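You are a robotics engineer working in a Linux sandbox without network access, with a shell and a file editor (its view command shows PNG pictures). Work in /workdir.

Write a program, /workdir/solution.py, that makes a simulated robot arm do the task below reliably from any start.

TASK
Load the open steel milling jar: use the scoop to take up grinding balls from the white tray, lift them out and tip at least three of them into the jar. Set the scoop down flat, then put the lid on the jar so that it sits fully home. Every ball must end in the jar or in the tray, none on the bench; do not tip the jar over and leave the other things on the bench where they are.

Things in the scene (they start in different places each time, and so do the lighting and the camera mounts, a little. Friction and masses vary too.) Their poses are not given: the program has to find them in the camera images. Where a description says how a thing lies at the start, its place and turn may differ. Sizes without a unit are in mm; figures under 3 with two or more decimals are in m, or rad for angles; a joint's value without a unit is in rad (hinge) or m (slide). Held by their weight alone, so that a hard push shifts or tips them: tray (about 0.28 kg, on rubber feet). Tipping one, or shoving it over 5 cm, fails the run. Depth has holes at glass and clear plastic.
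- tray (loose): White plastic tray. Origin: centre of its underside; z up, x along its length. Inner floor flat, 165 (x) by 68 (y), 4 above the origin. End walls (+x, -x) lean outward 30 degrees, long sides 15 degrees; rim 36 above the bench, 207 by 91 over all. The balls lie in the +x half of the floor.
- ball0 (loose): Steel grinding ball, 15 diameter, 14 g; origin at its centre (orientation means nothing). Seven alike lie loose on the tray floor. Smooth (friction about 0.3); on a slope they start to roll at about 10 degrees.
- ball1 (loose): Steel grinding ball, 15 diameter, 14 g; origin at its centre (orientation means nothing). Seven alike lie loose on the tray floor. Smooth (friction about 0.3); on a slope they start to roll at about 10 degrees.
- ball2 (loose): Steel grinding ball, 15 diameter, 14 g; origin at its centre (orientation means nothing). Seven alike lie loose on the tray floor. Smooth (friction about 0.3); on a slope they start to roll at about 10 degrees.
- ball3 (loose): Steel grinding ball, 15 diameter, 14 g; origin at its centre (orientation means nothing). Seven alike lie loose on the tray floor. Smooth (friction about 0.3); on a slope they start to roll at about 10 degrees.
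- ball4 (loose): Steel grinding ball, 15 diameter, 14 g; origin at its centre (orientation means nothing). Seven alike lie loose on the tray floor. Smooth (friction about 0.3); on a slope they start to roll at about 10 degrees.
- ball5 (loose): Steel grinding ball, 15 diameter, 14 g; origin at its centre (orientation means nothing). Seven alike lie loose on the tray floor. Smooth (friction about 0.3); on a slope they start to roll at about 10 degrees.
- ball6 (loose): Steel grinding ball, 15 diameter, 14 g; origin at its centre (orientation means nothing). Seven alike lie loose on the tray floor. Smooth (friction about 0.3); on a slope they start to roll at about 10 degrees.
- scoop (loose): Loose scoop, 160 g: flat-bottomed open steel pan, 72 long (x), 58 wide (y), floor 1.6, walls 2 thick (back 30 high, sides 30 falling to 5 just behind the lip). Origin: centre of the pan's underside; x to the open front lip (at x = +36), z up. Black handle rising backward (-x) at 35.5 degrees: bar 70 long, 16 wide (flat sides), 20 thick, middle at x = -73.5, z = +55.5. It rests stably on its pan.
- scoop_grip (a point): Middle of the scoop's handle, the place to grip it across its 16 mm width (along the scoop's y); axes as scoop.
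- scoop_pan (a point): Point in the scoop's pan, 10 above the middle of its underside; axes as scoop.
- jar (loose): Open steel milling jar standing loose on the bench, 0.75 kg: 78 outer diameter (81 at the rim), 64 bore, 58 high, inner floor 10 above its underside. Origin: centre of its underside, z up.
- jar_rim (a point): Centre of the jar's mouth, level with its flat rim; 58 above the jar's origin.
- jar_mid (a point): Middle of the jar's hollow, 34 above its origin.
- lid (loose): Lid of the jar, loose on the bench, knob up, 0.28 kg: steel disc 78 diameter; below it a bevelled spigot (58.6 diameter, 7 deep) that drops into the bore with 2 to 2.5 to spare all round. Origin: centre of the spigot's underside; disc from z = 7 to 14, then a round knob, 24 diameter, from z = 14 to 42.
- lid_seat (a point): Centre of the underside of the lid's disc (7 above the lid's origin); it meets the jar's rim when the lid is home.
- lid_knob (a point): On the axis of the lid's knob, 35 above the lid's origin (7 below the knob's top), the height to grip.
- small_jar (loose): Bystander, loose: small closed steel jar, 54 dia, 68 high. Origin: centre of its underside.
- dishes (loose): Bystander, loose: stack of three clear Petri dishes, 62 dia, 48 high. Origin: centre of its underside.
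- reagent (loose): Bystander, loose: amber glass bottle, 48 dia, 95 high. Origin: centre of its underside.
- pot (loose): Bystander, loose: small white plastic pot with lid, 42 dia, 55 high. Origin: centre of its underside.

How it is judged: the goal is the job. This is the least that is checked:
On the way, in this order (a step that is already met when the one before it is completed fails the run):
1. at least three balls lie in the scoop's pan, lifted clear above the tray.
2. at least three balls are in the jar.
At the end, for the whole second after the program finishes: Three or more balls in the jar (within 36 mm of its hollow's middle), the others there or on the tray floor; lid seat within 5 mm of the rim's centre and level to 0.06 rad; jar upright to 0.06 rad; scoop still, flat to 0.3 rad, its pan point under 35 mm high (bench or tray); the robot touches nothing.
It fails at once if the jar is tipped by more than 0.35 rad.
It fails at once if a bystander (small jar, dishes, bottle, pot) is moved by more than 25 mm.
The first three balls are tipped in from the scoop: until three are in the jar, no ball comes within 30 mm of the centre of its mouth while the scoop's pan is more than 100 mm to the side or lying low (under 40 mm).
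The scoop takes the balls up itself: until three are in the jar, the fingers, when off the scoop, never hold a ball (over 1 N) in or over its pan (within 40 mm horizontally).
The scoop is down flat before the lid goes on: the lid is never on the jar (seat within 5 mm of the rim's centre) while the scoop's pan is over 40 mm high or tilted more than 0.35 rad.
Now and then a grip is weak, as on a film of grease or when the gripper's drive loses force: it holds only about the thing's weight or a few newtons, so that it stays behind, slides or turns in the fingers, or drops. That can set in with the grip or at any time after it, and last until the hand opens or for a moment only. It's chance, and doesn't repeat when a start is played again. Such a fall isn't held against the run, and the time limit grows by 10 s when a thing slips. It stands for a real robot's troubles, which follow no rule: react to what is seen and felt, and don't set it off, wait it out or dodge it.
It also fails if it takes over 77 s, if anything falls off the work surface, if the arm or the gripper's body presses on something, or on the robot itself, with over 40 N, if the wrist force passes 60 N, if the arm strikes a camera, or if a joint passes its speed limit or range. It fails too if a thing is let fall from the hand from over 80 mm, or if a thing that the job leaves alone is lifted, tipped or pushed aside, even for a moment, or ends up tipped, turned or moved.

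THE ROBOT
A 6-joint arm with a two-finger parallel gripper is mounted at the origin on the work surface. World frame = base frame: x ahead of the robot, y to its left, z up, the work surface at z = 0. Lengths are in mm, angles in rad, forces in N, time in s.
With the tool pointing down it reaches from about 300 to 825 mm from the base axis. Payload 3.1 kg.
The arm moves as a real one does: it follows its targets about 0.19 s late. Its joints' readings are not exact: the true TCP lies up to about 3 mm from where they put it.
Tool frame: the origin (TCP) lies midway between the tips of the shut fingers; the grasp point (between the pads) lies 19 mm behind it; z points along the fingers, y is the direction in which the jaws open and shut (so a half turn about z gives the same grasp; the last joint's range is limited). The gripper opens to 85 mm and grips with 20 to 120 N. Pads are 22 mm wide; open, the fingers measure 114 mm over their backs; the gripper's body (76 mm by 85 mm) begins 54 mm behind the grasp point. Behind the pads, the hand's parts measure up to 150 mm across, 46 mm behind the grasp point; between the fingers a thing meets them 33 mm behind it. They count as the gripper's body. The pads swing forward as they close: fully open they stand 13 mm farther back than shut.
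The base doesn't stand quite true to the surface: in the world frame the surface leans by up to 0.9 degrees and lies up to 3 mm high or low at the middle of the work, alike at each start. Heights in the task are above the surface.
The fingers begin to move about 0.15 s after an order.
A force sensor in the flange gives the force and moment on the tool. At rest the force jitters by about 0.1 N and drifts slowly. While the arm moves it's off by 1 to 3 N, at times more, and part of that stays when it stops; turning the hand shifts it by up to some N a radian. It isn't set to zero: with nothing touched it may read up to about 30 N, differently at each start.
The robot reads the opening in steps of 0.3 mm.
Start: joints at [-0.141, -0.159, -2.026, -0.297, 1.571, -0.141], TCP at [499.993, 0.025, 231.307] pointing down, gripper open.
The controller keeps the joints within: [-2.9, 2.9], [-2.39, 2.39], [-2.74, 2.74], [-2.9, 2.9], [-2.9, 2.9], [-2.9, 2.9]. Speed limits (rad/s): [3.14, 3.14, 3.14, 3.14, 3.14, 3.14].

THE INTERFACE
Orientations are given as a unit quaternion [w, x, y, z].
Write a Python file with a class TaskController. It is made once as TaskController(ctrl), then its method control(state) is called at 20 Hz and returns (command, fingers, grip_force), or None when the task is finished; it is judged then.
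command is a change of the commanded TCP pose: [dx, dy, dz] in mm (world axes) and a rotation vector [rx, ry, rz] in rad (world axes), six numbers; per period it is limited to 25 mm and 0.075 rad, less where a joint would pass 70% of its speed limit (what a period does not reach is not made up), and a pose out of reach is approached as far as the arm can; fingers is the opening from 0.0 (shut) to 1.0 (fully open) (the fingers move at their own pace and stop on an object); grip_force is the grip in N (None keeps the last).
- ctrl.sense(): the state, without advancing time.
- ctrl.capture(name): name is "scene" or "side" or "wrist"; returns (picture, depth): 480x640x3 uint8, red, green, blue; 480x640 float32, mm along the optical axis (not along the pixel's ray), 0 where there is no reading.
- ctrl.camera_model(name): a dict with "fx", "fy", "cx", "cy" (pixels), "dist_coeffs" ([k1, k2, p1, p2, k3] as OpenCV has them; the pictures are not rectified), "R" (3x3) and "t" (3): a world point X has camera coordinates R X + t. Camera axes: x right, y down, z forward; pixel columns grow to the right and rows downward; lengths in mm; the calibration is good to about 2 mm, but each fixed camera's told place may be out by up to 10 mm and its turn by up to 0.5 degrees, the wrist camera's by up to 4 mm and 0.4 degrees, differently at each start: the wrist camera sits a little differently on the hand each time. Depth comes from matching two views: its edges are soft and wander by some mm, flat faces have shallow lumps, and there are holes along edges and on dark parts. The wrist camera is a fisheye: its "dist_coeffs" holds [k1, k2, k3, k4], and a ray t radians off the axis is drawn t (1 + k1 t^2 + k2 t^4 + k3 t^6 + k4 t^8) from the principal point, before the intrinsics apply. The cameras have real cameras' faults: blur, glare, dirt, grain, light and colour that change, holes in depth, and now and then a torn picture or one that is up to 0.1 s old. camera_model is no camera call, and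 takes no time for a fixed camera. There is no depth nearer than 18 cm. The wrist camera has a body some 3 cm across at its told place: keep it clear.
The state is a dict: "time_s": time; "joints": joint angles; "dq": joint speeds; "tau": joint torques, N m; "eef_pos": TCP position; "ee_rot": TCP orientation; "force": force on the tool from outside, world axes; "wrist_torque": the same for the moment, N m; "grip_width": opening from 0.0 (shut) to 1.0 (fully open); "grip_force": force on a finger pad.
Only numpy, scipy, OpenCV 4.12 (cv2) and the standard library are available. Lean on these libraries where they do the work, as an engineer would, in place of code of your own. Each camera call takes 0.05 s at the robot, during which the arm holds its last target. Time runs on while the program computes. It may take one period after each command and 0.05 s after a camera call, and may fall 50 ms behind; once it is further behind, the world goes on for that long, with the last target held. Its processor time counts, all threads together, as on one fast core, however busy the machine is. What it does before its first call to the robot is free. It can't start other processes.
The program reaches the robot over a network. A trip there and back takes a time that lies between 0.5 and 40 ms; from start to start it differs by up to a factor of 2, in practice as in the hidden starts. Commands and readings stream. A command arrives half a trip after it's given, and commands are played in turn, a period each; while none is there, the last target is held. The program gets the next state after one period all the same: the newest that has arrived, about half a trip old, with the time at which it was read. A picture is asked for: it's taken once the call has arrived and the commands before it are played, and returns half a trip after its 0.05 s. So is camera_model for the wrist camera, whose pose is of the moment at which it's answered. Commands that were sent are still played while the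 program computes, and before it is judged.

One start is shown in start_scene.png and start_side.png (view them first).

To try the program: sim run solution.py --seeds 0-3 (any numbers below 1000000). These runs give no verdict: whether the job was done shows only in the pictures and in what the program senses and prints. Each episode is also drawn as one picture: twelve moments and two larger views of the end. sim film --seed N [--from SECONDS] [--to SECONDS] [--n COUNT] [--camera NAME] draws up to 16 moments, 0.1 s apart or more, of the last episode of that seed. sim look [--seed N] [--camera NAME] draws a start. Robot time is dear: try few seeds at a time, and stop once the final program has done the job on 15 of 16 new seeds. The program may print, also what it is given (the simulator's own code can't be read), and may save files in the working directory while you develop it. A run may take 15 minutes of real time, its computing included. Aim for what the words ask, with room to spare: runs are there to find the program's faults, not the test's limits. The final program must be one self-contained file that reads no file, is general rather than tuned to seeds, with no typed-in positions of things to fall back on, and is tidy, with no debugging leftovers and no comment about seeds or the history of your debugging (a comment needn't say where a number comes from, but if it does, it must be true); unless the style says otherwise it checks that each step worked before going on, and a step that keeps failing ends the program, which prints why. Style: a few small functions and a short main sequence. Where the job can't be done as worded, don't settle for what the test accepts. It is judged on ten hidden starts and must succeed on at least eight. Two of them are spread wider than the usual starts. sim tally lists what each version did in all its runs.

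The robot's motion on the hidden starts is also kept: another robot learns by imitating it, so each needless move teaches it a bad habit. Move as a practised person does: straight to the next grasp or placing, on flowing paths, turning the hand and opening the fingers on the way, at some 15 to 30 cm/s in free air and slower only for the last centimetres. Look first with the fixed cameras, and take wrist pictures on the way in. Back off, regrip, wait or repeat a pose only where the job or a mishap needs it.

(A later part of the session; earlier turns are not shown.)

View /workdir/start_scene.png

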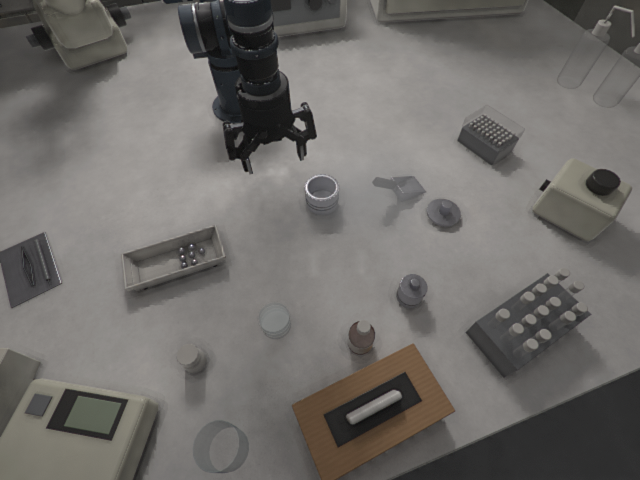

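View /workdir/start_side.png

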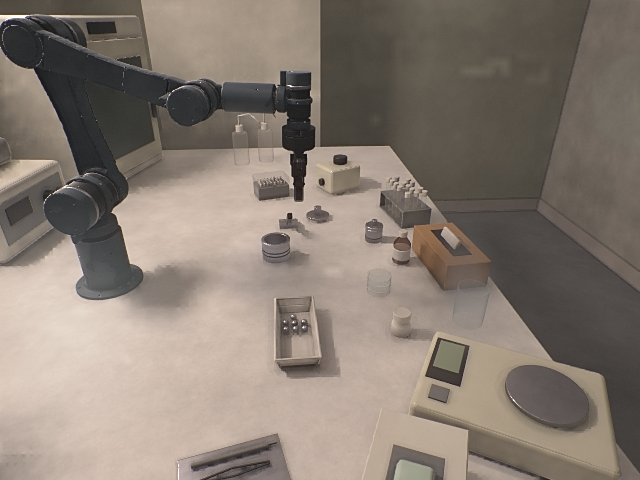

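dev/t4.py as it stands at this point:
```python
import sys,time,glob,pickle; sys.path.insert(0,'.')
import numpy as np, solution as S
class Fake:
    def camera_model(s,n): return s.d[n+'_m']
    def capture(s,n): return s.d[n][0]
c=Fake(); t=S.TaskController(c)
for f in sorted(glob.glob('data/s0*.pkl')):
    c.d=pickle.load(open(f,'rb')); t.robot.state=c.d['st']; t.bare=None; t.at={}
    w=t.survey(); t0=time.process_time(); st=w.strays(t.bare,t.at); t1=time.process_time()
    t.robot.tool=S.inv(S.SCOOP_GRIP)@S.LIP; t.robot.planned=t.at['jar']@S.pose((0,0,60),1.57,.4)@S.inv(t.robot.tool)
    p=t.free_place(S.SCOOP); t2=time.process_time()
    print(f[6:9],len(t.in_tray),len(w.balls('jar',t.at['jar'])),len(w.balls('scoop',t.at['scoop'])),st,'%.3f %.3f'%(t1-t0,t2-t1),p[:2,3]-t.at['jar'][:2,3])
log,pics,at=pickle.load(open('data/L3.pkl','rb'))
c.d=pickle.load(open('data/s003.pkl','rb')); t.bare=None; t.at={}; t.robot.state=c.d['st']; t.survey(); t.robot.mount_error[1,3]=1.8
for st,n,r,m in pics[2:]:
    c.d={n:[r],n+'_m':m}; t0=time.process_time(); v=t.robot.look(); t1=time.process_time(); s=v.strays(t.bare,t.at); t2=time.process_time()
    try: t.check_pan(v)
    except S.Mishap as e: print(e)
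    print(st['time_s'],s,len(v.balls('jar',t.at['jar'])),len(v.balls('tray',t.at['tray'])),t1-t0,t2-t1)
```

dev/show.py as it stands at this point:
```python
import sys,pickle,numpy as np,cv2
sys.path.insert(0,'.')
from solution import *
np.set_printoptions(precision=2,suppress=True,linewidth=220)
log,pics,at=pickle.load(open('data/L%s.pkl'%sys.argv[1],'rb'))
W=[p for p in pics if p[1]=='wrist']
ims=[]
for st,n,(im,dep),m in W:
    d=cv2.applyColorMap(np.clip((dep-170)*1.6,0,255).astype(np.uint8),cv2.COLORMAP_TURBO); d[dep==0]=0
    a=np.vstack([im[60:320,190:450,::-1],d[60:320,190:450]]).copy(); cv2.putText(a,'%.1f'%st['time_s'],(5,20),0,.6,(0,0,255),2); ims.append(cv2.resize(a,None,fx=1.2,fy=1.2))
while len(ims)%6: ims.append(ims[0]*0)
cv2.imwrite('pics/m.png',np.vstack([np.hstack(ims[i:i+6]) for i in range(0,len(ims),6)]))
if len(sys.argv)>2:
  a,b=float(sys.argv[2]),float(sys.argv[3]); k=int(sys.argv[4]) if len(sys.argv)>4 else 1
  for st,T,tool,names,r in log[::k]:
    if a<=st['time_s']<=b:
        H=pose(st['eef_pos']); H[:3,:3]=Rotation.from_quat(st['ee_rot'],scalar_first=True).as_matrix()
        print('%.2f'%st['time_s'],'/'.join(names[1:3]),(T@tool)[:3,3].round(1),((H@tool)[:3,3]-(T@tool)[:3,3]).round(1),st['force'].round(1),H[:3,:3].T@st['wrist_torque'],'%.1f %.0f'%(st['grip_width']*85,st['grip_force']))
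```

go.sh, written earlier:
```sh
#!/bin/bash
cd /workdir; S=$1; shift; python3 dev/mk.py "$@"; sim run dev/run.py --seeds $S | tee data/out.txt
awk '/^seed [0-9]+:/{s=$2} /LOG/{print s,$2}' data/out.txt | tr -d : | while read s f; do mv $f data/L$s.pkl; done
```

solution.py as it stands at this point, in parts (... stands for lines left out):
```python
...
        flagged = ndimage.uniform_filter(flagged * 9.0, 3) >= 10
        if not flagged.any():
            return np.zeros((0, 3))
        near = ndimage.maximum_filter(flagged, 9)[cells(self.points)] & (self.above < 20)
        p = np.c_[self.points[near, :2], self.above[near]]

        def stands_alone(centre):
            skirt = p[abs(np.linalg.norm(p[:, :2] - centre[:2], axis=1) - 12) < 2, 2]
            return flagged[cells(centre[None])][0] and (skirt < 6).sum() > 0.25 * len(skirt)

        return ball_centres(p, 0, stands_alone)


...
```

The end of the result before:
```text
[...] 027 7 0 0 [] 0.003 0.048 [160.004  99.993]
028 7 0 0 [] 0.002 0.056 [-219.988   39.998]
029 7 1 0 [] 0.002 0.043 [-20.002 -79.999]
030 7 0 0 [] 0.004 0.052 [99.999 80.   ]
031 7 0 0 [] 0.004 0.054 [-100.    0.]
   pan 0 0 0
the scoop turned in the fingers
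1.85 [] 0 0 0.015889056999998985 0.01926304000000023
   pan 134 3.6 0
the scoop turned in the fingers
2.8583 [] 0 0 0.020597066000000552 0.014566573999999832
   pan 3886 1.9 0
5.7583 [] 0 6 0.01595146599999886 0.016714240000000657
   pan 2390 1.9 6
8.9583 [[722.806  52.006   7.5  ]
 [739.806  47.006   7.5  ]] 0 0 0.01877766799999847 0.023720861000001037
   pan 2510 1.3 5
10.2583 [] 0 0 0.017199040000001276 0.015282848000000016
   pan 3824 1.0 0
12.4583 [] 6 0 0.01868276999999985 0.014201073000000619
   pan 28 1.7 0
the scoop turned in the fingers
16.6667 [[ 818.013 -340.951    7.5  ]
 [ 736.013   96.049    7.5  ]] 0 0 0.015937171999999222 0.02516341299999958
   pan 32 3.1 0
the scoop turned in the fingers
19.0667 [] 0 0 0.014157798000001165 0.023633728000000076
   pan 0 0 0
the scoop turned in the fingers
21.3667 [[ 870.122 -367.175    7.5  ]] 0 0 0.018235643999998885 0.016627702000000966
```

```bash
cd /workdir; python3 - <<'E'
s=open('solution.py').read()
def rep(a,b):
    global s
    assert s.count(a)==1,(s.count(a),a); s=s.replace(a,b)
rep('''        near = ndimage.maximum_filter(flagged, 9)[cells(self.points)] & (self.above < 20)
''','''        near = ndimage.maximum_filter(flagged, 9)[cells(self.points)]
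''')
rep('''            skirt = p[abs(np.linalg.norm(p[:, :2] - centre[:2], axis=1) - 12) < 2, 2]
            return flagged[cells(centre[None])][0] and (skirt < 6).sum() > 0.25 * len(skirt)

        return ball_centres(p, 0, stands_alone)''','''            r = np.linalg.norm(p[:, :2] - centre[:2], axis=1)
            top, skirt = p[r < 4, 2], p[abs(r - 12) < 2, 2]
            return (flagged[cells(centre[None])][0] and (abs(top - 14) < 3).sum() > 0.75 * len(top)
                    and (skirt < 6).sum() > 0.25 * len(skirt))

        return ball_centres(p[p[:, 2] < 20], 0, stands_alone)''')
open('solution.py','w').write(s)
E
OMP_NUM_THREADS=1 OPENBLAS_NUM_THREADS=1 python3 dev/t4.py | tail -26 | grep -v -E "pan|turned"; dev/go.sh 0,1,2,5 | grep -v "found.*standing"
```

```text
   found jar standing [554.13 156.33   3.45  -0.    -0.    -0.  ] 0.97
   found lid standing [648.33 244.14   3.15  -0.    -0.    -0.  ] 0.92
   found scoop standing [461.82 324.31   2.52  -0.     0.     1.33] 0.89
1.85 [] 0 0 0.015611797000000038 0.01733774300000057
2.8583 [] 0 0 0.014949403999999333 0.013268110000000277
5.7583 [] 0 6 0.012231155999998577 0.012362267000000315
8.9583 [] 0 0 0.01413490300000042 0.023576233000000002
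10.2583 [] 0 0 0.013559259999999185 0.012517878000000593
12.4583 [] 6 0 0.013312685000000712 0.011703509999998474
16.6667 [] 0 0 0.012750885999999184 0.018396900000000826
19.0667 [] 0 0 0.014326225999999664 0.024010575000000145
21.3667 [] 0 0 0.01360678400000026 0.017564216000000243
seed 0: ran (23.67 s, 0.18 s of it while the program computed)
  peaks (forces smoothed over 0.04 s; joint_speed as a share of its limit): {'wrist_N': 9.4, 'joint_speed': 0.32}
  printed:
       scoop [ 4.4 -2.1 -2.4] 1.6 0.9
       in hand [-0.49  -2.095  0.436  0.     0.018 -0.   ] 0.98
       tray [-1.8 -4.9  0.2] -0.5 0.92
       pan 3676 0.9 0
       floor -0.00578008783385376
       pan 2427 0.7 6
       jar [ 0.7 -3.2 -2.3] 0.0 0.92
       pan 2487 0.7 5
       jar [0.2 1.8 2. ] -0.0 0.81
       pan 3468 0.2 0
       in jar 5 [603.984  43.664   2.183]
       pan 3767 0.2 0
       lid [ 2.4 -1.6 -0.7] 0.0 0.98
       jar [ 1.3 -0.3 -0. ] -0.0 0.92
       lid True [ 0.326 -1.094  0.096] [-3.26   0.052  8.057]
       end [ 0.443 -0.815  0.166] 51.1856458599415 0.004569876988781171 0.9736671703000216 [ 0.804 -0.268 -0.019]
    Done: 5 balls seen in the jar, lid home.
    LOG /workdir/data/r11276.pkl
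seed 1: ran (23.98 s, 0.26 s of it while the program computed)
  peaks (forces smoothed over 0.04 s; joint_speed as a share of its limit): {'wrist_N': 8.52, 'joint_speed': 0.29}
  printed:
       scoop [ 1.7 -4.1  0.7] 0.4 0.9
       in hand [ 0.101  1.043 -1.155 -0.     0.007 -0.   ] 0.97
       tray [-0.9 -6.  -0.7] -0.3 0.91
       pan 3852 0.7 0
       floor 0.8462526863750164
       pan 2364 0.2 5
       jar [ 2.7 -5.7 -1.6] 0.0 0.87
       pan 2393 0.2 5
       jar [-0.9  0.6  1.2] 0.0 0.76
       pan 3612 -0.3 0
       in jar 5 [657.71  166.855   0.357]
       pan 3558 -0.3 0
       lid [ 2.3 -4.7  0. ] 0.0 0.99
       jar [0.8 0.6 0.1] -0.0 0.93
       lid True [-0.202 -0.316  0.088] [-0.038 -0.181  2.795]
       end [-0.118 -0.039  0.132] 51.19092612391934 0.003449106962666447 0.9739854318418314 [ 0.035  0.031 -0.059]
    Done: 5 balls seen in the jar, lid home.
    LOG /workdir/data/r11275.pkl
seed 2: ran (58.3 s, 0.36 s of it while the program computed)
  peaks (forces smoothed over 0.04 s; joint_speed as a share of its limit): {'wrist_N': 13.75, 'joint_speed': 0.52}
  printed:
       scoop [ 5.  -1.1  1.3] 0.5 0.91
       in hand [-1.326 -2.287 -3.985 -0.     0.013  0.   ] 0.94
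    At 3.9 s the scoop slipped out of the fingers.
       scoop [-0.2 -1.9 -1. ] 0.4 0.92
       in hand [-0.617  1.218  0.093 -0.     0.019 -0.   ] 0.98
       tray [ 2.  -0.8 -1.2] -0.1 0.91
       pan 3870 1.1 0
       floor -0.2104841714876781
       pan 2473 0.7 6
       jar [ 3.7 -0.9 -1.2] 0.0 0.95
       pan 2489 0.8 6
       jar [-0.2  0.1  2.3] -0.0 0.8
       pan 2222 0.2 0
       in jar 5 [517.406  95.094  -0.649]
       pan 3838 0.2 0
       lid [ 4.2 -2.4  3.4] 0.0 0.98
    At 23.2 s the hand ran into something.
       lid [ 1.9  1.  -0. ] -0.0 0.98
    At 30.4 s the hand ran into something.
       lid [ 1.8  0.9 -0. ] -0.0 0.98
    At 37.6 s the hand ran into something.
       lid [1.6 1.1 0. ] 0.0 0.98
    At 44.8 s the hand ran into something.
       lid [ 1.6  1.4 -0. ] -0.0 0.98
    At 50.6 s the lid slipped out of the fingers.
       lid [-2.2 -3.6  0. ] 0.0 0.98
       jar [-3.5  2.5 -0.2] -0.0 0.97
       lid True [1.329 0.329 0.143] [-5.453  0.09  11.129]
       end [2.359 0.065 0.465] 51.510788541448676 0.0015497176537298855 0.9826282444308195 [ 1.172 -0.984 -0.032]
    Done: 5 balls seen in the jar, lid home.
    LOG /workdir/data/r11278.pkl
seed 5: ran (23.35 s, 0.33 s of it while the program computed)
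  peaks (forces smoothed over 0.04 s; joint_speed as a share of its limit): {'wrist_N': 5.1, 'joint_speed': 0.32}
  printed:
       scoop [0.7 4.5 2.1] -0.0 0.93
       in hand [ 1.185 -1.511 -0.481 -0.     0.009  0.   ] 0.97
       tray [-2.5  2.8  0.2] -0.2 0.91
       pan 3874 0.9 0
       floor 0.6405342122995482
       pan 2640 0.3 5
       jar [-0.9 -3.4  0.8] 0.0 0.74
       pan 1980 -0.7 5
       jar [-1.1  8.1 -1.5] 0.0 0.82
       pan 2758 -0.7 0
       in jar 4 [694.24  177.076  -1.678]
       pan 2713 -0.8 0
       lid [-1.7  5.8  1. ] 0.0 0.98
       jar [0.1 0.5 0.2] -0.0 0.93
       lid True [ 0.01  -0.317  0.075] [ 0.12  -0.354  3.703]
       end [ 0.487 -1.119 -0.78 ] 51.04950251168294 0.0032144102765010647 0.9749732620320856 [ 0.54   0.085 -0.828]
    Done: 4 balls seen in the jar, lid home.
    LOG /workdir/data/r11277.pkl
seed 0 drawn, picture: /workdir/pics/film_38_0.png
seed 1 drawn, picture: /workdir/pics/film_38_1.png
seed 2 drawn, picture: /workdir/pics/film_38_2.png
seed 5 drawn, picture: /workdir/pics/film_38_5.png
4 run
```

View /workdir/pics/film_38_2.png

```bash
cd /workdir; python3 dev/show.py 2 2.8 4.6 1; python3 dev/show.py 2 22.4 23.6 1; python3 dev/show.py 2 49.5 51 1;  python3 dev/show.py 5 6.3 12.5 2
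```

View /workdir/pics/m.png

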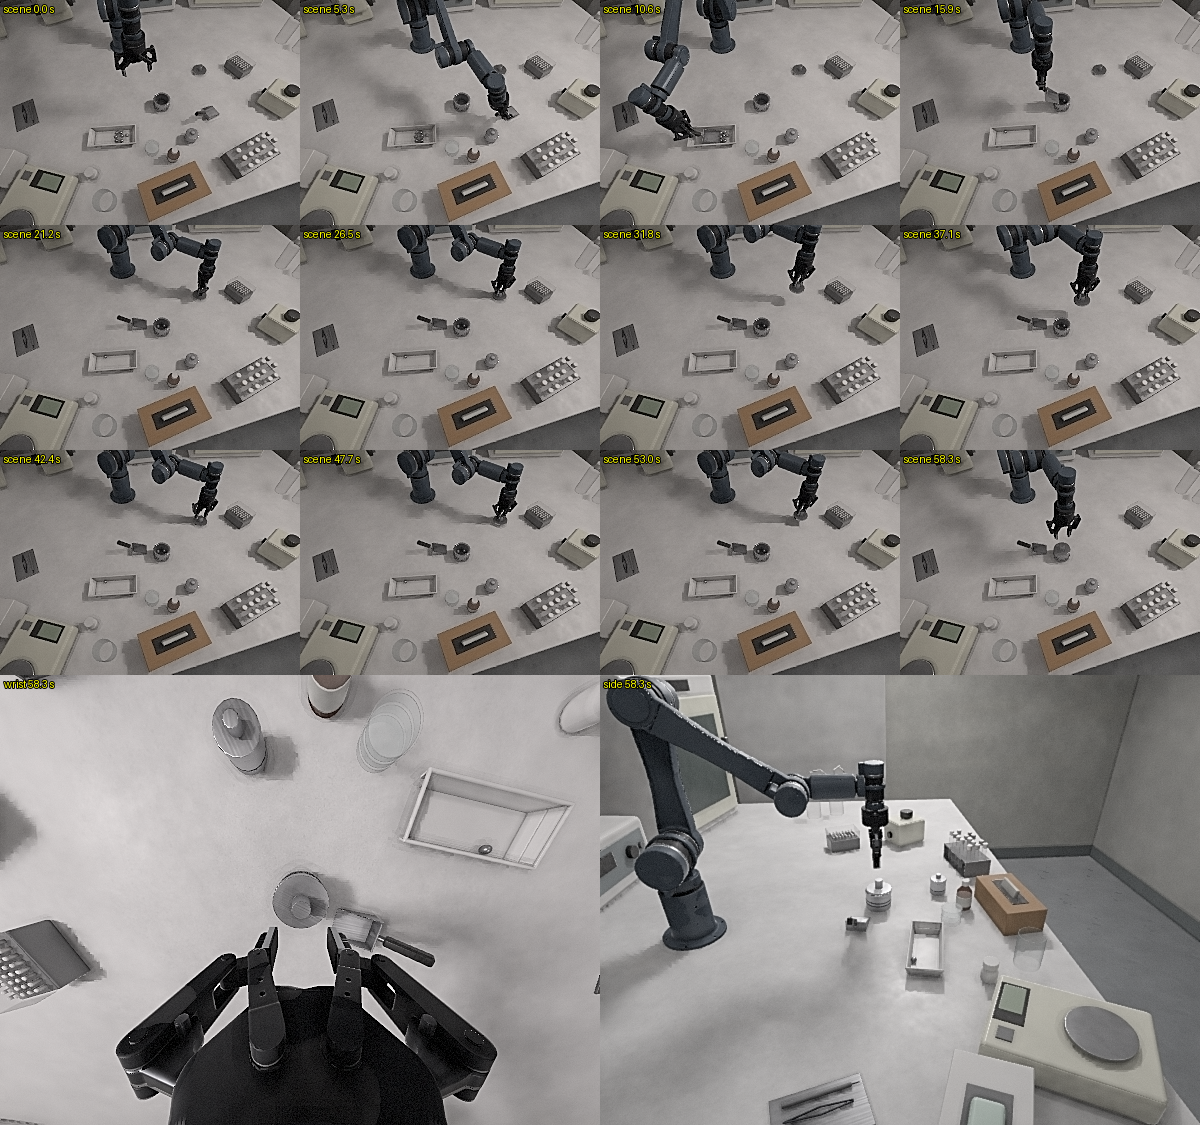

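```text
2.81 pick_scoop/grasp [640.5 242.6  47. ] [-2.1  1.1 17.1] [ -1.6  -0.9 -10.2] [ 0.14 -0.18  0.06] 42.1 0
2.86 pick_scoop/grasp [640.8 242.5  45.6] [-2.2  1.3 13.7] [ -1.6  -0.5 -10.4] [ 0.14 -0.18  0.06] 42.1 0
2.91 pick_scoop/grasp [641.  242.4  44.9] [-2.1  1.6 10.4] [ -1.6  -0.4 -10.4] [ 0.14 -0.18  0.06] 42.1 0
2.96 pick_scoop/grasp [641.  242.4  44.9] [-1.9  1.8  7. ] [ -1.5  -0.7 -10.1] [ 0.14 -0.18  0.06] 42.1 0
3.01 pick_scoop/grasp [641.  242.4  44.9] [-1.9  1.9  4.3] [ -1.4  -1.  -10. ] [ 0.13 -0.19  0.06] 42.1 0
3.06 pick_scoop/grasp [641.  242.4  44.9] [-1.8  2.   2.3] [-1.6 -1.1 -9.7] [ 0.13 -0.18  0.06] 42.1 0
3.11 pick_scoop/grasp [641.  242.4  44.9] [-1.7  2.   1.1] [-1.2 -0.7 -9.7] [ 0.13 -0.17  0.07] 36.2 0
3.16 pick_scoop/grasp [641.  242.4  44.9] [-1.5  1.7  0.4] [-1.  -0.7 -9.5] [ 0.13 -0.18  0.06] 28.8 0
3.21 pick_scoop/grasp [641.  242.4  44.9] [-1.3  1.3  0. ] [-1.2 -1.  -9.7] [ 0.14 -0.18  0.06] 21.4 0
3.26 pick_scoop/move [615.9 345.6  -1.4] [-1.4  1.1 -1.4] [-1.7  0.7 -8.3] [0.16 0.15 0.13] 14.8 71
3.31 pick_scoop/move [615.9 345.6   1.5] [-1.1  0.7 -4.2] [-1.1 -1.1 -7.8] [ 0.2  -0.02  0.08] 14.8 70
3.36 pick_scoop/move [615.9 345.6   5.8] [-1.   0.6 -8.5] [-1.3 -0.4 -8.2] [ 0.23 -0.01  0.09] 14.8 70
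3.41 pick_scoop/move [615.9 345.6  11.5] [ -1.    0.4 -14.3] [-1.  -0.8 -8.7] [ 0.15 -0.12  0.09] 14.8 70
3.46 pick_scoop/move [615.9 345.6  18.6] [ -1.    0.3 -21.4] [-0.4 -0.5 -8.1] [ 0.01 -0.04  0.09] 14.8 70
3.51 pick_scoop/move [615.9 345.6  27.2] [ -2.3  -0.2 -30. ] [ -0.9  -1.2 -10. ] [ 0.06 -0.22  0.05] 15.7 16
3.56 pick_scoop/move [615.9 345.6  37.2] [ -3.7  -0.7 -38.3] [ -1.2  -0.5 -11.6] [ 0.13 -0.24  0.05] 15.7 5
3.61 load_jar/scoop_balls [616.3 344.3  42.9] [ -3.8  -0.9 -43.4] [ -1.8  -1.  -11.3] [ 0.2  -0.22  0.03] 15.7 4
3.71 load_jar/scoop_balls [616.3 344.3  53.1] [ -1.1  -0.6 -37.1] [-1.4 -0.9 -9.2] [ 0.16 -0.17  0.05] 15.7 1
3.76 load_jar/scoop_balls [616.3 344.3  63.4] [ -0.5  -0.5 -40.1] [-1.6 -0.3 -9.4] [ 0.1  -0.17  0.06] 15.1 0
3.81 load_jar/scoop_balls [616.3 342.4  72.3] [ -0.8   1.2 -42.3] [ -1.7   0.  -10. ] [ 0.14 -0.21  0.05] 7.1 0
3.86 recover/release [640.5 241.3 104.5] [ -0.2   0.5 -14.7] [-1.3 -1.  -9.8] [ 0.15 -0.18  0.06] 0.6 0
3.91 recover/release [640.3 241.9  89.8] [0.2 0.  9. ] [-1.6 -0.  -9.6] [ 0.16 -0.2   0.06] 0.0 0
3.96 recover/release [640.3 241.9  89.8] [ 1.7  0.1 17.5] [-1.2 -0.6 -7.4] [ 0.15 -0.11  0.06] 0.0 0
4.01 pick_scoop/carry [640.3 241.9  91.4] [ 2.6  0.1 17.8] [ 0.8 -0.1 -6.4] [ 0.03 -0.09  0.06] 0.0 0
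4.06 pick_scoop/carry [640.3 241.9  94.6] [ 1.6 -0.1 10.4] [ -0.   -0.6 -11.1] [ 0.11 -0.2   0.06] 5.9 0
4.11 pick_scoop/carry [640.3 241.9  99.5] [ 2.3 -0.1  3.3] [-0.9 -0.6 -9.1] [ 0.11 -0.18  0.06] 13.3 0
4.16 pick_scoop/carry [640.3 241.9 105.9] [ 2.3 -0.1 -5.3] [-1.8 -0.7 -9.4] [ 0.12 -0.18  0.06] 20.8 0
4.21 pick_scoop/carry [640.4 242.  112.4] [  1.5  -0.3 -13.2] [ -2.   -0.3 -10.2] [ 0.16 -0.21  0.05] 28.2 0
4.26 pick_scoop/move [640.5 242.  117.9] [  1.7  -0.3 -18. ] [-0.7 -0.6 -8.9] [ 0.12 -0.16  0.06] 35.6 0
4.31 pick_scoop/move [640.6 242.1 122.5] [  0.4  -0.6 -22.8] [-0.8 -0.9 -9.8] [ 0.13 -0.2   0.06] 41.5 0
4.36 pick_scoop/move [640.7 242.2 124.5] [ -1.9  -1.  -24.7] [ -1.3  -0.7 -11.1] [ 0.15 -0.21  0.06] 42.1 0
4.41 pick_scoop/move [640.8 242.3 124. ] [ -2.9  -1.1 -20.8] [ -1.4  -0.5 -10.8] [ 0.16 -0.19  0.05] 42.1 0
4.46 pick_scoop/move [640.9 242.4 121. ] [ -2.4  -1.2 -12.1] [-1.5 -0.2 -9.8] [ 0.15 -0.19  0.06] 42.1 0
4.51 pick_scoop/move [641.  242.4 115.4] [-1.3 -1.  -0.8] [-2.2 -0.2 -8.7] [ 0.13 -0.16  0.06] 42.1 0
4.56 pick_scoop/move [641.  242.4 108.9] [-0.4 -0.9  9.5] [-0.9 -0.4 -8.6] [ 0.13 -0.15  0.06] 42.1 0
22.43 put_lid_on/carry [436.4 228.3 105. ] [-30.3  51.2  -1.9] [ -1.1  -1.  -12.6] [0.17 0.02 0.01] 21.7 41
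22.48 put_lid_on/carry [443.1 217.2 105. ] [-30.4  51.3  -1.8] [ -1.   -0.3 -12.4] [0.16 0.02 0.02] 21.7 41
22.52 put_lid_on/carry [449.8 206.1 105. ] [-30.4  51.4  -1.8] [ -0.6  -0.3 -12.4] [0.17 0.02 0.01] 21.7 41
22.57 put_lid_on/carry [456.6 195.1 105. ] [-30.6  51.4  -1.9] [ -0.1  -1.2 -12.5] [0.15 0.05 0.02] 21.7 41
22.62 put_lid_on/carry [463.3 184.  105. ] [-31.   51.3  -1.9] [ -0.4  -0.9 -11.5] [0.14 0.04 0.01] 21.7 41
22.68 put_lid_on/carry [470.  172.9 105. ] [-31.8  51.   -1.9] [ -0.6  -0.8 -12.7] [0.14 0.03 0.01] 21.7 41
22.73 put_lid_on/carry [476.7 161.9 105. ] [-32.8  50.8  -2.2] [ -0.9  -0.2 -11.5] [0.14 0.05 0.01] 21.7 41
22.77 put_lid_on/carry [483.5 150.8 105. ] [-34.1  50.6  -3.3] [ -1.5  -0.6 -12.8] [ 0.2  -0.01  0.01] 21.7 41
22.82 put_lid_on/carry [490.2 139.7 105. ] [-34.5  50.6  -3.5] [ -0.7  -0.5 -12.8] [0.18 0.02 0.01] 21.7 41
22.88 put_lid_on/carry [496.9 128.7 105. ] [-34.5  50.7  -3.4] [ -1.1  -0.1 -12.4] [ 0.15  0.03 -0.  ] 21.7 41
22.93 put_lid_on/move [502.7 119.2 104.6] [-33.6  49.2  -3. ] [ -1.   -0.8 -12.7] [0.15 0.02 0.01] 21.7 41
22.98 put_lid_on/move [507.4 111.3 103.9] [-31.8  46.2  -2.3] [ -1.3  -0.9 -13. ] [0.15 0.02 0.01] 21.7 41
23.02 put_lid_on/move [511.3 105.  102.9] [-29.   41.6  -1.3] [ -1.1  -1.1 -11.9] [0.14 0.01 0.01] 21.7 41
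23.07 put_lid_on/move [514.1 100.2 101.5] [-25.7  35.7  -0.1] [ -0.9  -0.6 -12.8] [0.14 0.02 0.01] 21.7 41
23.12 put_lid_on/move [516.1  97.1  99.7] [-21.9  28.4   1.1] [ -1.   -0.9 -11.6] [0.13 0.02 0.01] 21.7 41
23.18 put_lid_on/move [517.   95.5  97.6] [-17.9  19.5   2.3] [ -0.4  -0.3 -12.6] [0.13 0.02 0.01] 21.7 41
23.23 recover/carry [503.8 104.3  99. ] [0. 0. 0.] [  1.3 -10.8 -12.7] [-0.3  -1.14  0.01] 21.7 41
23.27 recover/carry [502.9 105.9  98.9] [ 4.5 -4.8 -0.6] [ -0.1  -0.3 -12.5] [0.08 0.03 0.01] 21.7 41
23.32 recover/carry [501.  109.1  98.8] [  7.9 -11.7  -1. ] [  1.2  -6.6 -13.1] [-0.22 -0.63  0.01] 21.7 41
23.38 recover/carry [498.3 113.9  98.6] [ 10.5 -14.6  -0.6] [  0.    0.2 -11.9] [0.08 0.09 0.  ] 21.7 41
23.43 recover/carry [494.6 120.3  98.4] [ 13.7 -18.1   0. ] [ -0.8  -0.8 -12.9] [0.18 0.07 0.02] 21.7 41
23.48 recover/carry [490.  128.3  98.1] [ 17.5 -24.6   1.3] [ -0.2  -1.5 -11.8] [0.12 0.02 0.02] 21.7 41
23.52 recover/carry [484.5 137.9  97.8] [ 20.9 -32.    1.8] [ -0.9  -0.7 -12. ] [0.16 0.08 0.01] 21.7 41
23.57 recover/carry [478.  149.   97.4] [ 24.4 -38.5   1.9] [  0.   -1.8 -12.2] [ 0.12 -0.03  0.02] 21.7 41
49.53 pick_lid/grasp [355.8 377.   20.3] [-0.5 -0.5 15.2] [ 0.1 -2.6 -9.7] [0.17 0.   0.  ] 43.9 0
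49.58 pick_lid/grasp [355.9 377.   18.5] [-0.5 -0.5 13. ] [ 0.2 -2.5 -9.9] [0.18 0.   0.  ] 43.9 0
49.63 pick_lid/grasp [356.  377.1  17.4] [-0.4 -0.5 10.6] [  0.   -2.4 -10. ] [ 0.18  0.01 -0.  ] 43.9 0
49.68 pick_lid/grasp [356.  377.1  16.8] [-0.4 -0.4  8.2] [ -0.2  -2.3 -10.3] [0.19 0.01 0.  ] 43.9 0
49.73 pick_lid/grasp [356.  377.1  16.8] [-0.3 -0.4  5.6] [ -0.1  -2.4 -10.5] [0.19 0.01 0.01] 43.9 0
49.78 pick_lid/grasp [356.  377.1  16.8] [-0.2 -0.3  3.7] [ -0.5  -2.4 -10.6] [0.19 0.01 0.01] 43.9 0
49.83 pick_lid/grasp [356.  377.1  16.8] [-0.1 -0.2  2.3] [ -0.1  -2.3 -10.4] [ 0.19  0.01 -0.  ] 43.9 0
49.88 pick_lid/grasp [356.  377.1  16.8] [-0.  -0.2  1.4] [-0.3 -2.4 -9.9] [ 0.18  0.   -0.  ] 38.3 0
49.93 pick_lid/grasp [356.  377.1  16.8] [ 0.1 -0.1  0.9] [ -0.1  -2.5 -10.5] [ 0.19  0.01 -0.  ] 30.8 0
49.98 pick_lid/grasp [356.  377.1  16.8] [ 0.1 -0.   0.6] [ 1.4 -3.4 -9.8] [ 0.41  0.15 -0.01] 23.4 1
50.03 put_lid_on/carry [355.7 377.   -1.2] [ 0.3  0.3 -0.9] [-1.3 -3.7 -3.9] [ 0.13 -0.1   0.01] 21.7 42
50.08 put_lid_on/carry [355.7 377.    2.2] [ 0.4  0.3 -4.4] [-1.2 -3.4 -7.1] [ 0.09 -0.1   0.01] 21.7 42
50.13 put_lid_on/carry [355.7 377.    7.3] [ 0.4  0.3 -9.5] [-0.9 -3.2 -6.9] [ 0.13 -0.05  0.  ] 21.7 42
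50.18 put_lid_on/carry [355.7 377.   14.2] [  0.4   0.3 -16.4] [-1.  -3.3 -7. ] [ 0.13 -0.08 -0.  ] 21.7 42
50.23 put_lid_on/carry [355.7 377.   22.8] [ -0.3  -0.4 -24.9] [  0.3  -3.  -12. ] [ 0.19  0.05 -0.  ] 22.5 20
50.28 put_lid_on/carry [355.7 377.   33. ] [ -1.3  -1.3 -33.8] [ -0.5  -2.3 -12.8] [0.25 0.01 0.  ] 22.5 15
50.33 put_lid_on/carry [355.7 377.   45. ] [ -1.6  -1.6 -41.4] [  0.1  -2.7 -11.5] [ 0.27  0.03 -0.  ] 22.5 13
50.38 put_lid_on/carry [355.7 377.   57. ] [ -2.3  -2.2 -48. ] [ -0.2  -2.1 -11.4] [ 0.28  0.04 -0.  ] 22.5 10
50.43 put_lid_on/carry [355.7 377.   69. ] [ -3.3  -3.  -53.6] [ -0.2  -2.9 -11.8] [ 0.22  0.   -0.01] 22.5 6
50.48 put_lid_on/carry [356.6 375.4  79.3] [ -4.4  -1.5 -55.1] [ -0.5  -2.8 -11.6] [ 0.18  0.01 -0.  ] 19.0 0
50.53 put_lid_on/carry [358.5 372.2  87.9] [ -5.8   2.  -53.2] [ -0.7  -2.5 -10.7] [ 0.21  0.02 -0.  ] 11.0 0
50.58 recover/release [356.3 373.5  87.8] [ -2.8   1.3 -22.4] [  0.4  -2.4 -10.4] [ 0.21  0.02 -0.  ] 3.0 0
50.63 recover/release [353.9 374.6  68. ] [0.1 0.1 8.3] [ -0.6  -3.2 -10.4] [ 0.2  -0.01  0.  ] 0.0 0
50.68 recover/release [353.5 374.8  65.5] [ 2.   0.2 19.9] [ 0.3 -2.9 -7.2] [ 0.19  0.03 -0.  ] 0.0 0
50.73 pick_lid/carry [353.5 374.8  67. ] [ 2.4  0.2 19.4] [ 0.5 -2.2 -8.1] [0.25 0.07 0.  ] 0.0 0
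50.78 pick_lid/carry [353.5 374.8  69.9] [ 1.7 -0.1 11.7] [ -0.5  -1.  -10.5] [ 0.26 -0.03  0.  ] 5.9 0
50.83 pick_lid/carry [353.5 374.8  74.4] [ 2.2 -0.3  3.1] [ -0.1  -2.1 -10.4] [ 0.21  0.03 -0.  ] 13.3 0
50.88 pick_lid/carry [353.9 375.1  78.9] [ 1.6 -1.3 -5. ] [ -0.5  -2.5 -11.1] [ 0.18  0.02 -0.  ] 20.8 0
50.93 pick_lid/move [354.3 375.5  82.7] [  1.1  -2.1 -10.3] [ -0.3  -2.6 -11. ] [ 0.17  0.   -0.  ] 28.2 0
50.98 pick_lid/move [354.6 375.8  85.8] [  1.1  -2.2 -12.8] [ 0.3 -1.8 -9.1] [0.21 0.05 0.01] 35.6 0
6.33 load_jar/scoop_balls [524.6 -49.4   2.8] [ 0.  -0.4  6. ] [ -0.5 -12.8  -3.2] [-0.   -1.13 -0.47] 14.8 70
6.42 load_jar/scoop_balls [524.6 -49.4   0.6] [ 0.  -0.4  5.5] [ -0.1 -12.5  -3.4] [-0.01 -1.1  -0.44] 14.8 70
6.53 load_jar/scoop_balls [524.8 -47.5   5.7] [ 0.5 -2.4 -1.3] [ -0.8 -13.4   2. ] [ 0.32 -0.47 -0.51] 14.8 70
6.62 load_jar/scoop_balls [525.3 -43.2   5.7] [ 0.9 -5.8 -1. ] [ -0.4 -13.2   0.8] [ 0.2  -0.64 -0.5 ] 14.8 70
6.72 load_jar/scoop_balls [526.  -36.3   5.6] [  0.1 -12.2  -1.2] [ -0.1 -15.3   2.6] [ 0.03 -0.66 -0.46] 14.8 70
6.83 load_jar/scoop_balls [526.9 -27.6   5.5] [ -1.  -16.3  -1.2] [ -0.1 -14.7   1.6] [-0.   -0.63 -0.44] 14.8 70
6.92 load_jar/scoop_balls [527.8 -18.9   5.5] [ -2.4 -18.3  -1.2] [ -0.6 -14.8   1.6] [ 0.02 -0.67 -0.46] 14.8 70
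7.03 load_jar/scoop_balls [528.7 -10.2   5.4] [ -2.6 -19.1  -0.9] [  0.  -14.4   0.3] [ 0.   -0.78 -0.47] 14.8 70
7.12 load_jar/scoop_balls [529.6  -1.5   5.3] [ -2.8 -19.8  -0.9] [ -0.5 -14.5   0.8] [-0.   -0.8  -0.47] 14.8 70
7.22 load_jar/scoop_balls [530.5   7.2   5.2] [ -2.8 -20.2  -0.8] [ -0.2 -14.1   0.3] [ 0.   -0.78 -0.47] 14.8 70
7.33 load_jar/scoop_balls [531.3  14.9   5.2] [ -2.7 -19.7  -0.8] [ -0.4 -14.    0.8] [ 0.03 -0.78 -0.46] 14.8 70
7.42 load_jar/scoop_balls [532.   21.3   5.1] [ -2.5 -17.7  -0.8] [ -0.3 -14.1   0.4] [ 0.02 -0.79 -0.47] 14.8 70
7.53 load_jar/scoop_balls [532.5  26.3   5.1] [ -2.1 -14.9  -0.7] [ -0.4 -13.8   0. ] [ 0.01 -0.83 -0.47] 14.8 70
7.62 load_jar/scoop_balls [533.   30.2   5. ] [ -1.8 -12.   -0.6] [ -0.5 -14.6  -0.7] [ 0.05 -0.97 -0.48] 14.8 70
7.72 load_jar/scoop_balls [533.3  33.8   5.8] [ -1.5 -10.1  -1.3] [ -0.7 -14.5  -1.3] [ 0.14 -1.05 -0.5 ] 14.8 70
7.83 load_jar/scoop_balls [533.6  36.8   7.6] [-1.4 -8.3 -2.8] [ -0.3 -13.3  -3.6] [-0.   -1.15 -0.48] 14.8 70
7.92 load_jar/scoop_balls [533.9  39.3  10.5] [-0.9 -7.1 -4.4] [ -0.5 -13.9  -4.8] [ 0.05 -1.41 -0.48] 14.8 70
8.03 load_jar/scoop_balls [534.1  41.2  14.3] [ 0.5 -3.9 -5.1] [  0.6 -13.1  -3.7] [-0.07 -1.41 -0.46] 14.8 70
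8.12 load_jar/scoop_balls [534.2  42.7  18.3] [-1.7 -0.3 -8. ] [  0.  -13.7  -4.1] [-0.   -1.48 -0.44] 14.8 70
8.22 load_jar/scoop_balls [534.3  43.6  22.6] [ -2.9   0.7 -10.3] [ -0.1 -13.9  -4.8] [ 0.07 -1.51 -0.5 ] 14.8 70
8.32 load_jar/scoop_balls [534.3  44.1  27.2] [ -2.8   1.9 -11.1] [ -0.1 -13.4  -4.2] [ 0.07 -1.53 -0.5 ] 14.8 70
8.43 load_jar/scoop_balls [534.3  44.3  33.6] [ -2.7   2.8 -13.4] [ -0.1 -14.   -5.3] [ 0.12 -1.6  -0.5 ] 14.8 70
8.53 load_jar/scoop_balls [534.3  44.5  42.2] [ -2.9   3.2 -17.5] [ -0.4 -13.9  -5.3] [ 0.15 -1.64 -0.51] 14.8 70
8.62 load_jar/scoop_balls [534.2  44.6  53. ] [ -3.    2.5 -22.5] [ -1.1 -13.7  -5.6] [ 0.32 -1.72 -0.54] 14.8 70
8.72 load_jar/scoop_balls [534.2  44.7  65.5] [ -3.4   2.3 -28.9] [  0.7 -14.2  -6.3] [ 0.04 -1.69 -0.48] 14.8 70
8.88 load_jar/pour [535.6  45.8  78.2] [ -4.8   1.5 -27.3] [  0.3 -14.5  -4.4] [ 0.06 -1.68 -0.51] 14.5 78
8.97 load_jar/pour [542.7  51.   87.3] [-12.   -3.4 -27.6] [ -0.5 -15.1  -5.9] [ 0.12 -1.83 -0.5 ] 14.5 82
9.07 load_jar/pour [555.6  60.2  92.9] [-22.4 -13.  -22.7] [ -1.  -15.5  -5.5] [ 0.16 -1.79 -0.51] 14.5 83
9.18 load_jar/pour [574.2  73.4  94.3] [-32.7 -23.1 -13.2] [ -0.8 -15.1  -4.4] [ 0.15 -1.74 -0.49] 14.5 83
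9.28 load_jar/pour [594.3  87.6  94.3] [-39.6 -29.7  -3.2] [ -0.1 -15.5  -3.2] [ 0.08 -1.63 -0.48] 14.5 83
9.38 load_jar/pour [614.3 101.9  94.3] [-44.8 -32.1  -0.3] [ -1.2 -14.2  -5.5] [ 0.24 -1.76 -0.49] 14.5 83
9.47 load_jar/pour [634.4 116.1  94.3] [-46.3 -33.1   1. ] [ -1.1 -15.   -4.8] [ 0.15 -1.7  -0.48] 14.5 83
9.57 load_jar/pour [654.5 130.4  94.3] [-46.9 -33.6   1.4] [ -0.9 -14.9  -5.2] [ 0.14 -1.72 -0.49] 14.5 83
9.68 load_jar/pour [673.1 143.6  94. ] [-45.7 -32.7   1.8] [ -0.1 -14.7  -4.6] [ 0.14 -1.72 -0.49] 14.5 83
9.78 load_jar/pour [686.  152.8  92.5] [-38.8 -27.9   3.2] [  0.  -15.1  -5.2] [ 0.11 -1.69 -0.48] 14.5 83
9.88 load_jar/pour [693.1 158.   89.8] [-28.2 -19.8   5.7] [ -0.3 -14.5  -5.5] [ 0.09 -1.72 -0.49] 14.5 83
9.97 load_jar/pour [694.6 159.1  85.8] [-16.  -10.3   8.6] [  0.2 -14.1  -4.8] [ 0.05 -1.66 -0.49] 14.5 83
10.07 load_jar/pour [694.6 159.1  81.6] [-7.5 -4.1  9.9] [ -0.  -14.6  -5.2] [ 0.03 -1.64 -0.48] 14.5 83
10.18 load_jar/pour [694.5 159.   77.4] [-3.6 -0.9 10.5] [ -0.4 -14.4  -4.5] [ 0.08 -1.61 -0.5 ] 14.5 83
10.32 load_jar/pour [694.4 158.5  73.5] [-2.1  2.2  8. ] [  0.1 -13.7  -4.4] [ 0.04 -1.5  -0.5 ] 14.5 83
10.43 load_jar/pour [694.1 157.6  69.8] [-2.2  2.8  5.9] [ -0.4 -13.3  -4.6] [ 0.05 -1.44 -0.47] 14.5 83
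10.53 load_jar/pour [693.9 156.6  67.2] [-2.5  2.6  2.5] [ -0.8 -14.   -4.7] [ 0.03 -1.45 -0.49] 14.5 83
10.62 load_jar/pour [693.7 155.9  65.5] [-2.5  3.2  0.4] [ -0.1 -13.2  -4.8] [ 0.01 -1.33 -0.48] 14.5 83
10.72 load_jar/pour [693.6 155.5  64.8] [-1.8  2.6 -1. ] [  0.4 -13.5  -4.3] [-0.03 -1.29 -0.49] 14.5 83
10.82 load_jar/pour [693.6 155.5  64.7] [-1.   1.8 -2. ] [  0.  -12.6  -3.9] [-0.03 -1.17 -0.46] 14.5 83
10.93 load_jar/pour [693.6 155.5  64.6] [-1.2  1.4 -3.2] [ -0.7 -12.9  -4.2] [-0.04 -1.15 -0.46] 14.5 83
11.03 load_jar/pour [693.6 155.5  64.5] [-1.2  1.2 -3.6] [ -0.2 -12.6  -3.6] [-0.05 -1.13 -0.46] 14.5 83
11.12 load_jar/pour [693.6 155.5  64.4] [-1.1  0.9 -3.5] [  0.1 -12.7  -4.1] [-0.09 -0.97 -0.46] 14.5 83
11.22 load_jar/pour [693.6 155.5  64.3] [-0.7  0.5 -2.3] [  0.4 -12.9  -3.6] [-0.11 -0.91 -0.46] 14.5 83
11.32 load_jar/pour [693.6 155.5  64.2] [-0.3  0.4 -1.2] [  0.3 -12.4  -3.4] [-0.13 -0.87 -0.46] 14.5 83
11.43 load_jar/pour [693.6 155.5  64.1] [-0.2  0.3 -0.6] [ -0.4 -11.9  -2.9] [-0.11 -0.8  -0.43] 14.5 83
11.53 load_jar/pour [693.6 155.5  64. ] [-0.2  0.3 -0.3] [ -0.4 -11.8  -3.7] [-0.12 -0.75 -0.43] 14.5 83
11.62 load_jar/pour [693.6 155.5  64. ] [-0.1  0.2  0.2] [  0.2 -11.7  -2.8] [-0.11 -0.71 -0.41] 14.5 83
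11.72 load_jar/pour [693.6 155.5  63.9] [0.2 0.3 1.3] [ -0.5 -11.6  -3.2] [-0.11 -0.67 -0.41] 14.5 83
11.82 load_jar/pour [693.6 155.5  63.9] [0.6 0.4 2.6] [ -0.6 -11.6  -2.9] [-0.12 -0.62 -0.4 ] 14.5 83
11.93 load_jar/pour [693.6 155.5  63.9] [0.8 0.8 3.8] [  0.3 -11.3  -3.2] [-0.16 -0.58 -0.41] 14.5 83
12.03 load_jar/pour [693.6 155.5  63.9] [0.9 2.4 4.2] [  0.2 -11.3  -2.4] [-0.16 -0.6  -0.41] 14.5 83
12.12 load_jar/pour [693.6 155.5  63.9] [0.2 2.1 2.4] [  0.4 -11.3  -3. ] [-0.17 -0.56 -0.41] 14.5 83
12.22 put_scoop_down/carry [693.6 155.5  65. ] [0.1 1.2 0.2] [  0.5 -11.1  -2.8] [-0.17 -0.55 -0.4 ] 14.5 83
12.44 put_scoop_down/carry [692.9 154.5  69.4] [ 0.6  1.4 -5.2] [  0.1 -11.3  -3.1] [-0.16 -0.55 -0.4 ] 14.5 83
```

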